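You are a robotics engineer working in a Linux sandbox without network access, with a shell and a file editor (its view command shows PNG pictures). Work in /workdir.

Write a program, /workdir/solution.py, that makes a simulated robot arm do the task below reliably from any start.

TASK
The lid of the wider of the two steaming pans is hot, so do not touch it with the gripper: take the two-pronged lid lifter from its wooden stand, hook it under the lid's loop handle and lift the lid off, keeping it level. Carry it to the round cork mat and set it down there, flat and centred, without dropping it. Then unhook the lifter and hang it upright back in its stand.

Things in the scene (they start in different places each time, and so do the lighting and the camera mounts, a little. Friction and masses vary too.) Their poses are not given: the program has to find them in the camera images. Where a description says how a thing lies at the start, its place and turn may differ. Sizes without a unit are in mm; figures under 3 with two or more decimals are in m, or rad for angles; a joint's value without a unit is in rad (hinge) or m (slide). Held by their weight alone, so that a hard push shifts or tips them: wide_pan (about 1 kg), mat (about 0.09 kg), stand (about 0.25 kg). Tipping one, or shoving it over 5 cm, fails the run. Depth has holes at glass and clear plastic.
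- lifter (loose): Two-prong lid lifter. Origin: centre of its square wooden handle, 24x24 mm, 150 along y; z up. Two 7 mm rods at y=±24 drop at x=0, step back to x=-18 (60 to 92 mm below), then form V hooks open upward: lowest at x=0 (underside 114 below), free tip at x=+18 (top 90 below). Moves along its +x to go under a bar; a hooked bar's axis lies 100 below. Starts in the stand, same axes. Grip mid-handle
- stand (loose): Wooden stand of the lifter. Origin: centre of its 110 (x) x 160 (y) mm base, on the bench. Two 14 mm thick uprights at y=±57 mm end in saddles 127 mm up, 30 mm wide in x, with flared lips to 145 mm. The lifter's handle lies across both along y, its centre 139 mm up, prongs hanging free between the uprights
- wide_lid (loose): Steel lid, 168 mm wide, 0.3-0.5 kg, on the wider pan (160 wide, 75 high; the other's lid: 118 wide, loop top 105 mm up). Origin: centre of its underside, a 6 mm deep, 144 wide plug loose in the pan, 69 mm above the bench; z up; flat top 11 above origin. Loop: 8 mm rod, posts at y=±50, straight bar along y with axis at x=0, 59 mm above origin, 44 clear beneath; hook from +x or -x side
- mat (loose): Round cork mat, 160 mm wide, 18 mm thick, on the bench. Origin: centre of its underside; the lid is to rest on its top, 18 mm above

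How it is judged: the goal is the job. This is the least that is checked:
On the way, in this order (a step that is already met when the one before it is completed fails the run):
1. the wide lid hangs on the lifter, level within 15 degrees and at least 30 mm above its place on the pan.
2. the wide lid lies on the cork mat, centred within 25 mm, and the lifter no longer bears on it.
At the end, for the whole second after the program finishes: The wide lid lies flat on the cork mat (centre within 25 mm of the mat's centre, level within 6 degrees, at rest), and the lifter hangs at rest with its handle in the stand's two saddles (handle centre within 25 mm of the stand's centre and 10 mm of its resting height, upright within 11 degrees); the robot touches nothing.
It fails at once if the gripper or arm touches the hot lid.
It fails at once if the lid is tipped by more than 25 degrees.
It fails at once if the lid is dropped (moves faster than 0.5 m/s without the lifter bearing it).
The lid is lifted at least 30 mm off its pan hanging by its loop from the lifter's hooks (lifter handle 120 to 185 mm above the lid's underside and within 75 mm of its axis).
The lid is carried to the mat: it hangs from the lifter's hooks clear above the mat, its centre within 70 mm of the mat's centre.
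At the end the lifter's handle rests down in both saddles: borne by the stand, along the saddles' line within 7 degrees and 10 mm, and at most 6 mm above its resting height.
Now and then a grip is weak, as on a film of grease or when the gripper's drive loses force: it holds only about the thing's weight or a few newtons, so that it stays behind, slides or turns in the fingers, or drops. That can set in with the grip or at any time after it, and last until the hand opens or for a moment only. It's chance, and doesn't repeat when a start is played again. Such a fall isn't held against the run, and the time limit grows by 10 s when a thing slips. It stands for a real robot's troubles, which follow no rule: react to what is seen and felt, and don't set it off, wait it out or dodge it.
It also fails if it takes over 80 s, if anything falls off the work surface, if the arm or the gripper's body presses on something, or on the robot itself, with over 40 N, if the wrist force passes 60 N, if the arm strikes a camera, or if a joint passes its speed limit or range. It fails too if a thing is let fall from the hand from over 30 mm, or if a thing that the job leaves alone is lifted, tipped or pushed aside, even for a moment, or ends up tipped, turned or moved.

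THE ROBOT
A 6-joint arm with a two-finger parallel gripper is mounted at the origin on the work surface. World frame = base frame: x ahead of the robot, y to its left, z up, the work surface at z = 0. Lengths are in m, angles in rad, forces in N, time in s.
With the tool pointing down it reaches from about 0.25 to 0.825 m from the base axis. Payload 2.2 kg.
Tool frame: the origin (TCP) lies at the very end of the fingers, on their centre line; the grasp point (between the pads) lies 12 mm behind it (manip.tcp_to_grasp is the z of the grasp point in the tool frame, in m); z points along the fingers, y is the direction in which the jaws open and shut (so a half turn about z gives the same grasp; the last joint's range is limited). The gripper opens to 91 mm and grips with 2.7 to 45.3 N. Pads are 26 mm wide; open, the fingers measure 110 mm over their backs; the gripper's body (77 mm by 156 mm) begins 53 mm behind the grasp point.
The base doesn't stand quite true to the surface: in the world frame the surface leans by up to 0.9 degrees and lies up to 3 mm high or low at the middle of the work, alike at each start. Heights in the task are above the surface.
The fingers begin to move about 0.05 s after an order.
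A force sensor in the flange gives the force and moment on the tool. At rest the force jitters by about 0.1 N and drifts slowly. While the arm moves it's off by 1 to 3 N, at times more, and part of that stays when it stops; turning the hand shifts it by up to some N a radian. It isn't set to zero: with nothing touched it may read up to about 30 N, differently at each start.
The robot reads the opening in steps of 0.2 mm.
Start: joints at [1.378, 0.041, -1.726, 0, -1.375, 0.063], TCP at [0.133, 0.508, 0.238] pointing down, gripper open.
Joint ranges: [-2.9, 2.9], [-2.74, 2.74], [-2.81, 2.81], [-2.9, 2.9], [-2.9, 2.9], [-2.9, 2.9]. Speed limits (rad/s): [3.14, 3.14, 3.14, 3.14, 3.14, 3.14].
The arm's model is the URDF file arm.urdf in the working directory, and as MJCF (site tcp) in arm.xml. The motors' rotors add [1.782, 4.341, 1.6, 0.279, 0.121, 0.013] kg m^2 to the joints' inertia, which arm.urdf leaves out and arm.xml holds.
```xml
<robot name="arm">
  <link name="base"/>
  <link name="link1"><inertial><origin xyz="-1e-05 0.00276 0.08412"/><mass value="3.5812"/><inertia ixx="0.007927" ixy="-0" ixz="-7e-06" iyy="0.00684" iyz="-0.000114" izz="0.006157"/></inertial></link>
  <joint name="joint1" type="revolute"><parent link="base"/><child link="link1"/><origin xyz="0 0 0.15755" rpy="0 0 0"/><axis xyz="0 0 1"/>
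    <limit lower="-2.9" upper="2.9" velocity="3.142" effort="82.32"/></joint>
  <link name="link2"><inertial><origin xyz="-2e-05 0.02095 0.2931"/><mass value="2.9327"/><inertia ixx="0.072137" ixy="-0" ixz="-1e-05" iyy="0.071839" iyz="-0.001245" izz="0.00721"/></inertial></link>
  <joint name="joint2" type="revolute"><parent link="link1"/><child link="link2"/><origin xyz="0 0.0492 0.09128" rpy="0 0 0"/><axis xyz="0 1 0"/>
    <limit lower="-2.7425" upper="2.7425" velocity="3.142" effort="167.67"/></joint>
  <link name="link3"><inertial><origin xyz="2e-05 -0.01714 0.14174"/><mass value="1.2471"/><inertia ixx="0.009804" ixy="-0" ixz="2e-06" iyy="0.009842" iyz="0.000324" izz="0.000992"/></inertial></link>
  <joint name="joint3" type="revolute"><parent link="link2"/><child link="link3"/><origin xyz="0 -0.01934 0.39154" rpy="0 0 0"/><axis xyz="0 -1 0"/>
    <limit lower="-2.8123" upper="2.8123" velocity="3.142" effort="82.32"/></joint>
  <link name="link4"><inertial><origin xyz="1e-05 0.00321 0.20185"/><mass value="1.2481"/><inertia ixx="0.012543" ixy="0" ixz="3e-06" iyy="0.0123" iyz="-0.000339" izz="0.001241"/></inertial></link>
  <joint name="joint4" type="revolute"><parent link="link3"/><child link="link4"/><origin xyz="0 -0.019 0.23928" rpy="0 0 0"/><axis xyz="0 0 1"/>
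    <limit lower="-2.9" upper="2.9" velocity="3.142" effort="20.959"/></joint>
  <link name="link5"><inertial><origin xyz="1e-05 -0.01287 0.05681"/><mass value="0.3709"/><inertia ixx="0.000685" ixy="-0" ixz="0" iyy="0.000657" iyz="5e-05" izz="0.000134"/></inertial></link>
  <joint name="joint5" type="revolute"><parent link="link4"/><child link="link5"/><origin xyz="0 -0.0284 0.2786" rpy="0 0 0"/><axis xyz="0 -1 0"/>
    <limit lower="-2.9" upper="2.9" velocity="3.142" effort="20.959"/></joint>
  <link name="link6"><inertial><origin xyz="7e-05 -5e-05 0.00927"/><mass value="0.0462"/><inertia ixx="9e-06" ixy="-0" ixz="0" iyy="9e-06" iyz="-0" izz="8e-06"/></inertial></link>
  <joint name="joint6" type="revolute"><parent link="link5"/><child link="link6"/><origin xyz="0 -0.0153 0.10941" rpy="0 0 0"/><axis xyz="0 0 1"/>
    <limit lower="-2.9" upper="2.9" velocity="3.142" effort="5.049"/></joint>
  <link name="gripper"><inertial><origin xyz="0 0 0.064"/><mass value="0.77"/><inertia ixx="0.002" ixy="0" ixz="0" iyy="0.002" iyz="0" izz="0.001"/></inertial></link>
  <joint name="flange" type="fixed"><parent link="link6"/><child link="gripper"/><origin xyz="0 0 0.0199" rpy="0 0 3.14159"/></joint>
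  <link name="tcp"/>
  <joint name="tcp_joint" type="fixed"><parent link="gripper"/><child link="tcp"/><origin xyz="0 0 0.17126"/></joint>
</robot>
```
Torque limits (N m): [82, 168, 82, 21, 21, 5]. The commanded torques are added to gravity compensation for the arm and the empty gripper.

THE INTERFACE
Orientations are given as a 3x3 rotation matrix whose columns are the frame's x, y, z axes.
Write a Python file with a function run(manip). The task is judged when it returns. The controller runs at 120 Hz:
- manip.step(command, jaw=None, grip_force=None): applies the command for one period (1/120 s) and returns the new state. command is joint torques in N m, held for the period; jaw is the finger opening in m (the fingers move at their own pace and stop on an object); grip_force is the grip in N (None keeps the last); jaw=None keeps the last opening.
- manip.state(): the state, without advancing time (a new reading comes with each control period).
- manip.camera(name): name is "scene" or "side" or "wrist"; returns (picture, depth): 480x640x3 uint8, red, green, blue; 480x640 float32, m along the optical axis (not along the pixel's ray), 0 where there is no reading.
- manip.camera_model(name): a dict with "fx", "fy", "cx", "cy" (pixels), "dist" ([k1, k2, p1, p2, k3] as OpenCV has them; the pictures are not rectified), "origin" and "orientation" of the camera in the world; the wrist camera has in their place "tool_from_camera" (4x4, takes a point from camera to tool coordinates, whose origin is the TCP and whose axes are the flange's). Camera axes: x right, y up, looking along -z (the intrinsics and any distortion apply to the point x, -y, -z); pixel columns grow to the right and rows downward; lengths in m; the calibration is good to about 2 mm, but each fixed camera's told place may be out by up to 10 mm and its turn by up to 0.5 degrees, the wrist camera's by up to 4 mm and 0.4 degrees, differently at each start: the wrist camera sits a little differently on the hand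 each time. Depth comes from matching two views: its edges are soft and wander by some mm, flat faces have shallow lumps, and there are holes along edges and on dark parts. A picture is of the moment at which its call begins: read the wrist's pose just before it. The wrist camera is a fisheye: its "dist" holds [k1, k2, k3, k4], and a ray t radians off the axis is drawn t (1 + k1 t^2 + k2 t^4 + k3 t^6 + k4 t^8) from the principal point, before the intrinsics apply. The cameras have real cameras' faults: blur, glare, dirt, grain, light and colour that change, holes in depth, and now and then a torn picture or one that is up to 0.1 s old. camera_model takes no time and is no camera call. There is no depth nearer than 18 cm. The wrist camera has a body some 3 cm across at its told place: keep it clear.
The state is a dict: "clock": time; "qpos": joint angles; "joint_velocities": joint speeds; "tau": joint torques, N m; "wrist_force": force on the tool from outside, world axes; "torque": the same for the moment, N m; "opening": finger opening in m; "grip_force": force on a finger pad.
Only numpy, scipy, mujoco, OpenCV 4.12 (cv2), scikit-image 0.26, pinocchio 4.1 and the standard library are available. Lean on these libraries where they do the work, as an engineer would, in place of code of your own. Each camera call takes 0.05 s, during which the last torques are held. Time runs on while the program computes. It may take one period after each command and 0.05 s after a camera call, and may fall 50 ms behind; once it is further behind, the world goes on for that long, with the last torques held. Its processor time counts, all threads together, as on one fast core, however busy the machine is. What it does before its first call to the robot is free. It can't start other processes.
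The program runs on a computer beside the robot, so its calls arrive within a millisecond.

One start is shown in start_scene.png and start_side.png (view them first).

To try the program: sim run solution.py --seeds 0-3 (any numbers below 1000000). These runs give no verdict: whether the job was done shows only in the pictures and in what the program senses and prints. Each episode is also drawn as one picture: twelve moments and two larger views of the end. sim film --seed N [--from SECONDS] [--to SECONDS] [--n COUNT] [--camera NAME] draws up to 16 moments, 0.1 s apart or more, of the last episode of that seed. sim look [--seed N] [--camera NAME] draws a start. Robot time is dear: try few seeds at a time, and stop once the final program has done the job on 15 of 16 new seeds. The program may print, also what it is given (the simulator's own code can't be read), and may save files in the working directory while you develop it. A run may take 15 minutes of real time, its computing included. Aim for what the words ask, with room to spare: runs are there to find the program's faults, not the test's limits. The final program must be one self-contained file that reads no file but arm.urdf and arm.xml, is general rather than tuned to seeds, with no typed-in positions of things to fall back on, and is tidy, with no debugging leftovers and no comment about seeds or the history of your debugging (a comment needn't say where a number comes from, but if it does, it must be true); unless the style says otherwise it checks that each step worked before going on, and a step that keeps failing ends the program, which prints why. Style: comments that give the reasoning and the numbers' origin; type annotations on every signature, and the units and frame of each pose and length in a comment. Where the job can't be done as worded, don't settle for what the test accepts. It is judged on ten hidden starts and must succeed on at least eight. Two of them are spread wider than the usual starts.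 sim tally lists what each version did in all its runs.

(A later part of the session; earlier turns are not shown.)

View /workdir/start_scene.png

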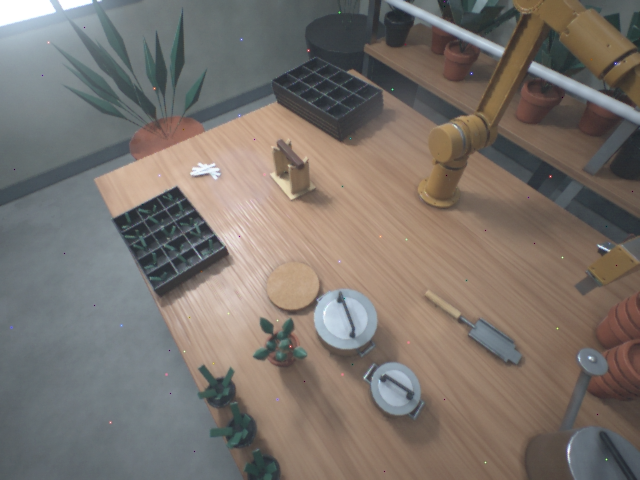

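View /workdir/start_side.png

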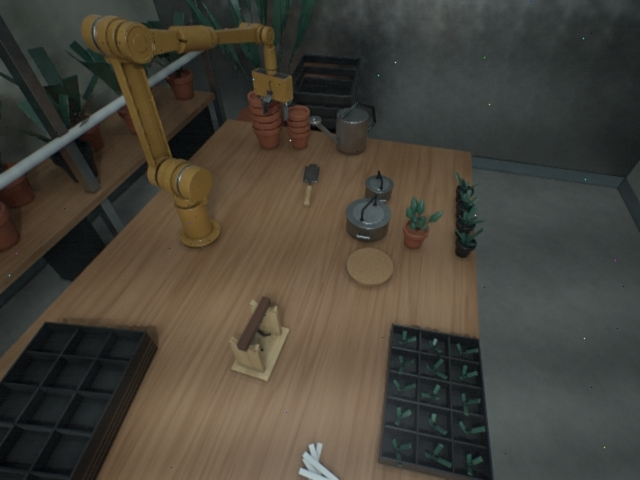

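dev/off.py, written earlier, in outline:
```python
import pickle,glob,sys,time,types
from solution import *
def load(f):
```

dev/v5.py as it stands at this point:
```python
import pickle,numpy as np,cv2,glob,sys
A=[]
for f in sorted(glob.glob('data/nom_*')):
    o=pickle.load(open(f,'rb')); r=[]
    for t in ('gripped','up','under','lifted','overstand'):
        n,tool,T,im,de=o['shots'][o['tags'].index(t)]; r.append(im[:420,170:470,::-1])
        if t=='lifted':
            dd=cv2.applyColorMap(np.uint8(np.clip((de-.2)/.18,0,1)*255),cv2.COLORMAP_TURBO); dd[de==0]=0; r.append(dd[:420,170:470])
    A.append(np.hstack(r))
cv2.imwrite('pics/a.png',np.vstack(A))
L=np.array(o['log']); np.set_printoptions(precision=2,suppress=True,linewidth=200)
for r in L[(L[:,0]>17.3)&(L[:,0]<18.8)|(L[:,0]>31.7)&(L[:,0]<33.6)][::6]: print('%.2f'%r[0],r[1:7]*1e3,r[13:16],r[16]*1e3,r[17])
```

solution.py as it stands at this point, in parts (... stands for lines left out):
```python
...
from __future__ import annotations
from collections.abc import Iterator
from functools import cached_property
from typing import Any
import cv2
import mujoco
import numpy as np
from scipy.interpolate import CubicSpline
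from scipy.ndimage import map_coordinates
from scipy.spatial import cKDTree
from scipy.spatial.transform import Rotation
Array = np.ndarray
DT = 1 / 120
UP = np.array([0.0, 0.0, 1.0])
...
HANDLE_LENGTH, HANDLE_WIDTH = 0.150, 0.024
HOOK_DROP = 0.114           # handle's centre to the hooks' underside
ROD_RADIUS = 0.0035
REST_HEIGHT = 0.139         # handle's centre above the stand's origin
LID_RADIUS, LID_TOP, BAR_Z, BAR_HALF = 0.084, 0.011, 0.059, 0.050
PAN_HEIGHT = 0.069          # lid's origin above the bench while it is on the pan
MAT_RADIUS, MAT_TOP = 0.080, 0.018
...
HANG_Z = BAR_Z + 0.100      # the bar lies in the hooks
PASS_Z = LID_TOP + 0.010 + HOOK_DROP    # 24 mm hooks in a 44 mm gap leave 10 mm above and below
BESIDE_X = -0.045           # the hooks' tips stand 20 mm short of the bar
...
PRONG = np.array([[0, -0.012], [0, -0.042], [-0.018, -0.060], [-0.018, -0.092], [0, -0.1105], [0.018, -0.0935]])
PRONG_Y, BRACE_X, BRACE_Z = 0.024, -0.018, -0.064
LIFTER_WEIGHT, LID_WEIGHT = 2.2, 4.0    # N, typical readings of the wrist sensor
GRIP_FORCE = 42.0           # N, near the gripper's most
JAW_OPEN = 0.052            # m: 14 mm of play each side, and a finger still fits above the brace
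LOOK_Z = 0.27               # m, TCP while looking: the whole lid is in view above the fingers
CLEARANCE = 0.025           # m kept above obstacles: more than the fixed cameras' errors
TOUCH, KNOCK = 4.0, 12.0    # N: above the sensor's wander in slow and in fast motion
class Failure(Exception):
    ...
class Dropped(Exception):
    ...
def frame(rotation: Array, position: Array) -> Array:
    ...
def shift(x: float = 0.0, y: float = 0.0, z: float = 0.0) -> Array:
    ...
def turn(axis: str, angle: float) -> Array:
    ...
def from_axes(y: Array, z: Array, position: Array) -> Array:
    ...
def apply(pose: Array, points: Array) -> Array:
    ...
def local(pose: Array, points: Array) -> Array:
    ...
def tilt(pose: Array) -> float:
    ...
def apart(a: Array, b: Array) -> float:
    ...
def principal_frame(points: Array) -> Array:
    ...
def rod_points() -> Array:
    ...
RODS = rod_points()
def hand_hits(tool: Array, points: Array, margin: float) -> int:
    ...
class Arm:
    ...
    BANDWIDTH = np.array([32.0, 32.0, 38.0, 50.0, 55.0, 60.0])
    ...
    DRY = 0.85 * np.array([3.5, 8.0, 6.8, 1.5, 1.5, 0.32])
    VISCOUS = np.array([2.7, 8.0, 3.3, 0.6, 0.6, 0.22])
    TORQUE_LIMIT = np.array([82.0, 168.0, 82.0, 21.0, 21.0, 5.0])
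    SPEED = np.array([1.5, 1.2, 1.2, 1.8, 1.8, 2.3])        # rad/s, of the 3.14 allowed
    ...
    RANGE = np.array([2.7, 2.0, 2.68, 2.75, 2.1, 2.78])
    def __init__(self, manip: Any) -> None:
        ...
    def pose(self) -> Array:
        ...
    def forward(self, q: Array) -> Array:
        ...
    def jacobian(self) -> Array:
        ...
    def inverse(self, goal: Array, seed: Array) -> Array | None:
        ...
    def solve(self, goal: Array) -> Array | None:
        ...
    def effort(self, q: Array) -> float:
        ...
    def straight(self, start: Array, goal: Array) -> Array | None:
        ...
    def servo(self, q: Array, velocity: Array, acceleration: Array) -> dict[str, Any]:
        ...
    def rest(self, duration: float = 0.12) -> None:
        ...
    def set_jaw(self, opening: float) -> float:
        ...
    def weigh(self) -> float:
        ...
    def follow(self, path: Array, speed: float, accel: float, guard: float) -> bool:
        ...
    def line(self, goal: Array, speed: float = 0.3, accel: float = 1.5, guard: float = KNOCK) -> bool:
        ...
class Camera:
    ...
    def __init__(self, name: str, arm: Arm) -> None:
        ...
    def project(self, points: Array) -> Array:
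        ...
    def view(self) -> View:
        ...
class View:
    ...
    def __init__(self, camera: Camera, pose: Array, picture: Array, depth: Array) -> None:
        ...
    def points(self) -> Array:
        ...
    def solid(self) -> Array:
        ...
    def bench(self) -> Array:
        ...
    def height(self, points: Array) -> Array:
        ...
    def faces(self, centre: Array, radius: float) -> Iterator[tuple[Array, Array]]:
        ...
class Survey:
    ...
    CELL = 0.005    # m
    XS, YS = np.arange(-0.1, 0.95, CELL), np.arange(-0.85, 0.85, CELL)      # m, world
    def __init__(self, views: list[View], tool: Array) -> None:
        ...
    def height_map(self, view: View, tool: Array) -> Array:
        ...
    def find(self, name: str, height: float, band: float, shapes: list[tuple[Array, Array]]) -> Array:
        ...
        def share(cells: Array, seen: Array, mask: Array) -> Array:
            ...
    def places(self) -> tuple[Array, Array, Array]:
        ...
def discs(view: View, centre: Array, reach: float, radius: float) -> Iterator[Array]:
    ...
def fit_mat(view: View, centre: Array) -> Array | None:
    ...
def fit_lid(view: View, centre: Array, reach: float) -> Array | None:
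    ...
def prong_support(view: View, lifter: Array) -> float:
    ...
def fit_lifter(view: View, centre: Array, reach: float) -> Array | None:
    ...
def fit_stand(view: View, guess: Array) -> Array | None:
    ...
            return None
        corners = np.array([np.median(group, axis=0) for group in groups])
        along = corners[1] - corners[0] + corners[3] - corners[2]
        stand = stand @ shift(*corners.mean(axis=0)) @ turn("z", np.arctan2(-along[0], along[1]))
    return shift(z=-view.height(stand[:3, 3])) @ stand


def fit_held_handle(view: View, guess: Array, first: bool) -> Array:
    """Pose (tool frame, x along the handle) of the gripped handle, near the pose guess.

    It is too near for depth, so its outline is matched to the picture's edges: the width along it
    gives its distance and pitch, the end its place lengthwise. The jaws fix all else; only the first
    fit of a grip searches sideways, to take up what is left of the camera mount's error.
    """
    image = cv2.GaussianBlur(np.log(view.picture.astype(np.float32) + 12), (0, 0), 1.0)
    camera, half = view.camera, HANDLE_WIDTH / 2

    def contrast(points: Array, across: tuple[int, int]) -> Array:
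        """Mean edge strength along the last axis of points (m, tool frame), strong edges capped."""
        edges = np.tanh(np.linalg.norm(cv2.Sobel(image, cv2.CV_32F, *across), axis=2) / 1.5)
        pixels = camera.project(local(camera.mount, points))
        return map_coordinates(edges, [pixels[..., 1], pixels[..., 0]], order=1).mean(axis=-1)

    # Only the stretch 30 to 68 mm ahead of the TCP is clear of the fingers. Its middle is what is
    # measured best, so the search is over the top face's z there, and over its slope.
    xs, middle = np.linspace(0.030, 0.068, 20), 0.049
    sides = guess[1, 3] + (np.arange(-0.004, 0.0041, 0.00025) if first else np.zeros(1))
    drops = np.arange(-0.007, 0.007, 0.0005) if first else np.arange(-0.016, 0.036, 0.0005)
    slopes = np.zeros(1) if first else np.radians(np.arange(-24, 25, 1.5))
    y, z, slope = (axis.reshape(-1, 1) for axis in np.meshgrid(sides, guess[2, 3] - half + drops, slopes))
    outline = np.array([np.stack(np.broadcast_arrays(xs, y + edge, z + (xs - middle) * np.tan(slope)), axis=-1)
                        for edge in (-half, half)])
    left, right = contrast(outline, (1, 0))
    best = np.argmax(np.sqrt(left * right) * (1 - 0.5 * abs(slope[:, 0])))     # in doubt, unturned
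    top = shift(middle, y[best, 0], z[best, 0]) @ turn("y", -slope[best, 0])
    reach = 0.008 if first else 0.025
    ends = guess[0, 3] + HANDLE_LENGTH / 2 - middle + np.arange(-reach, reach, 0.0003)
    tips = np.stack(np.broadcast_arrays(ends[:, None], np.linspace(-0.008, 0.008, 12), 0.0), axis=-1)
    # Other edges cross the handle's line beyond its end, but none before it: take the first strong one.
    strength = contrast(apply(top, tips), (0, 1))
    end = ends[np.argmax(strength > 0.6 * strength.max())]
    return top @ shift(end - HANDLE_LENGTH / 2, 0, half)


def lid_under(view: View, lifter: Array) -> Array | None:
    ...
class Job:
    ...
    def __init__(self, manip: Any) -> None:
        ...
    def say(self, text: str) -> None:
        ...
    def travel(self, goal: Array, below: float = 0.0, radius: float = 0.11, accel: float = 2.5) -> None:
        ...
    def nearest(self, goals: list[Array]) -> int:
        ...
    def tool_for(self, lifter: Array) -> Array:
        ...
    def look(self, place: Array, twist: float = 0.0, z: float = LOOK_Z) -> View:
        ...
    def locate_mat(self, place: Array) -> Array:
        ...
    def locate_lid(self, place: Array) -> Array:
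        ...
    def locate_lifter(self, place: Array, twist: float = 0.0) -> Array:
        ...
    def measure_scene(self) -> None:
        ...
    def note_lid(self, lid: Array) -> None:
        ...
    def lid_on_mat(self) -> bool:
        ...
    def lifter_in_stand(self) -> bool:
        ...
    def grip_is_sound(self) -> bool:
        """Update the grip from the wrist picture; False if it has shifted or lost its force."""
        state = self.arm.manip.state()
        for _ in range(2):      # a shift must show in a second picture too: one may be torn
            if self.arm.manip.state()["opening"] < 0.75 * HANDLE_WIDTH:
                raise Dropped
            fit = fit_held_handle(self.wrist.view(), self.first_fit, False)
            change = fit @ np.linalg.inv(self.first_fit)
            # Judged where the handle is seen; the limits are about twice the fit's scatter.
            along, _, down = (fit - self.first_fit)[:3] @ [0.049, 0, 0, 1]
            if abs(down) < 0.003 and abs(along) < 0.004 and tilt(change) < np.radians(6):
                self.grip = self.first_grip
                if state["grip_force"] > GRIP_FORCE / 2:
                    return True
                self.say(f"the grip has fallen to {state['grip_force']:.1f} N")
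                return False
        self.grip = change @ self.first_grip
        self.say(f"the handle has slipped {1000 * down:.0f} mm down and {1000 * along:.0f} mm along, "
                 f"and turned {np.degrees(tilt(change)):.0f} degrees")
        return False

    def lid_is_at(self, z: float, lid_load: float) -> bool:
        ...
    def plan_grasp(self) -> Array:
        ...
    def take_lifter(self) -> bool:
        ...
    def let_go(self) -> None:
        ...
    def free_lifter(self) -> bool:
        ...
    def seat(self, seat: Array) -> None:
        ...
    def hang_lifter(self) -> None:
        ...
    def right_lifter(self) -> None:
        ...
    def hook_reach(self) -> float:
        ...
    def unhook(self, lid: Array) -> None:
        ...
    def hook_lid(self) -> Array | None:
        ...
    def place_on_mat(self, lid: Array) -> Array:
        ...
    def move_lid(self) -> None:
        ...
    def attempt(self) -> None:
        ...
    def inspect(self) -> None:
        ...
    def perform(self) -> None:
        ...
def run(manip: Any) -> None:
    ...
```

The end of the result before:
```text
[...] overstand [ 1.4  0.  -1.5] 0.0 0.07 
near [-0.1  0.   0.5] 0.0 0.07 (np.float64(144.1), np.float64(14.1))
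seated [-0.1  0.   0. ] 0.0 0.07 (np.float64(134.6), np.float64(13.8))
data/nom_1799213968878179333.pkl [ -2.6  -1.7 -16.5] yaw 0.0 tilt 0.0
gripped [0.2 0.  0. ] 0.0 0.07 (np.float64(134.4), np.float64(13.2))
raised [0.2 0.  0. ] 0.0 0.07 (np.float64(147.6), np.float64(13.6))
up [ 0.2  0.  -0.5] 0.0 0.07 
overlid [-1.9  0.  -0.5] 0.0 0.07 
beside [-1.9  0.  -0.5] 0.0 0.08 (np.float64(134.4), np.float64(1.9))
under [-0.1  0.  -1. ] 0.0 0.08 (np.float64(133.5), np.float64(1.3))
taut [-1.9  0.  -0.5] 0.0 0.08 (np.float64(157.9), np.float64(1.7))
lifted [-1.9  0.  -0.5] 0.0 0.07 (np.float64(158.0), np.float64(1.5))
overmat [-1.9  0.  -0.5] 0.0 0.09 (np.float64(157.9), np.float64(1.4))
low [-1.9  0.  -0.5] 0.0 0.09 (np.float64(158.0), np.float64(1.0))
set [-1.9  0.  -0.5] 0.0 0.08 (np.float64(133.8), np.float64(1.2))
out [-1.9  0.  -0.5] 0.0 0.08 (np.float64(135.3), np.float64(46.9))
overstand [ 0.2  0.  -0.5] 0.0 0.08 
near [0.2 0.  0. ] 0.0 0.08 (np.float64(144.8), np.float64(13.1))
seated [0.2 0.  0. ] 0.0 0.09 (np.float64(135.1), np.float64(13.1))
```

```bash
cd /workdir; cat > dev/tune.py <<'EOF'
import sys; sys.path.insert(0,'dev')
from off import *
import inspect,solution
src=inspect.getsource(solution.fit_held_handle)
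D=[load(f) for f in sorted(glob.glob('data/nom_*'))]
for img in ('np.log(view.picture.astype(np.float32) + 12)*60','view.picture.astype(np.float32)','np.sqrt(view.picture.astype(np.float32))*16'):
  for sig in (.7,1.2):
   for ed in ('np.sqrt(G)','G/(G+100)','G'):
    s=src.replace('np.log(view.picture.astype(np.float32) + 12), (0, 0), 1.0',f'{img}, (0,0), {sig}').replace('np.tanh(np.linalg.norm(cv2.Sobel(image, cv2.CV_32F, *across), axis=2) / 1.5)',f'(lambda G:{ed})(np.linalg.norm(cv2.Sobel(image, cv2.CV_32F, *across), axis=2))').replace('guess[2, 3] - half + drops','guess[2, 3] - half + drops+.003*first')
    g=dict(vars(solution)); exec(s,g); f=g['fit_held_handle']; R=[];refs=[]
    for o,V in D:
        i0=o['tags'].index('gripped'); ref=f(V[i0],shift(z=-.02),True); refs.append(ref[2,3]*1e3)
        for i in range(i0,len(V)-1):
            if o['shots'][i][0]=='wrist': fit=f(V[i],ref,False); R.append(np.r_[(fit-ref)[:3]@[49,0,0,1000],np.degrees(tilt(fit))])
    R=np.array(R); print(img[:9],sig,ed,np.array(refs),abs(R).max(0),np.sqrt((R**2).mean(0)))
EOF
OMP_NUM_THREADS=1 python3 dev/tune.py
```

```text
np.log(vi 0.7 np.sqrt(G) [-16.  -16.5 -17. ] [2.5 0.  0.5 0. ] [1.1 0.  0.3 0. ]
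np.log(vi 0.7 G/(G+100) [-15.5 -16.5 -16.5] [2.2 0.  1.  0. ] [1.  0.  0.5 0. ]
np.log(vi 0.7 G [-16. -17. -17.] [2.2 0.  0.5 0. ] [0.7 0.  0.2 0. ]
np.log(vi 1.2 np.sqrt(G) [-16.  -16.5 -17. ] [1.7 0.  0.5 0. ] [0.8 0.  0.3 0. ]
np.log(vi 1.2 G/(G+100) [-15.5 -16.5 -17. ] [2.2 0.  1.  0. ] [1.2 0.  0.5 0. ]
np.log(vi 1.2 G [-16.  -16.5 -17. ] [2.2 0.  0.5 0. ] [0.6 0.  0.3 0. ]
view.pict 0.7 np.sqrt(G) [-16. -17. -17.] [2.2 0.  1.  0. ] [0.7 0.  0.3 0. ]
view.pict 0.7 G/(G+100) [-15.5 -16.5 -16.5] [2.2 0.  1.5 0. ] [1.1 0.  0.7 0. ]
view.pict 0.7 G [-16. -17. -17.] [2.5 0.  1.  0. ] [0.5 0.  0.3 0. ]
view.pict 1.2 np.sqrt(G) [-16.  -16.5 -17. ] [2.2 0.  1.  0. ] [0.7 0.  0.4 0. ]
view.pict 1.2 G/(G+100) [-15.5 -16.5 -16.5] [2.2 0.  1.  0. ] [1.  0.  0.7 0. ]
view.pict 1.2 G [-16. -17. -17.] [2.2 0.  0.5 0. ] [0.4 0.  0.3 0. ]
np.sqrt(v 0.7 np.sqrt(G) [-16. -17. -17.] [2.5 0.  0.5 0. ] [0.9 0.  0.2 0. ]
np.sqrt(v 0.7 G/(G+100) [-15.5 -16.5 -16.5] [2.2 0.  1.  0. ] [1.1 0.  0.6 0. ]
np.sqrt(v 0.7 G [-16. -17. -17.] [2.2 0.  0.5 0. ] [0.7 0.  0.2 0. ]
np.sqrt(v 1.2 np.sqrt(G) [-16.  -16.5 -17. ] [1.3 0.  1.  0. ] [0.7 0.  0.3 0. ]
np.sqrt(v 1.2 G/(G+100) [-15.5 -16.5 -17. ] [1.4 0.  1.  0. ] [0.9 0.  0.5 0. ]
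np.sqrt(v 1.2 G [-16. -17. -17.] [2.2 0.  0.5 0. ] [0.5 0.  0.2 0. ]
```

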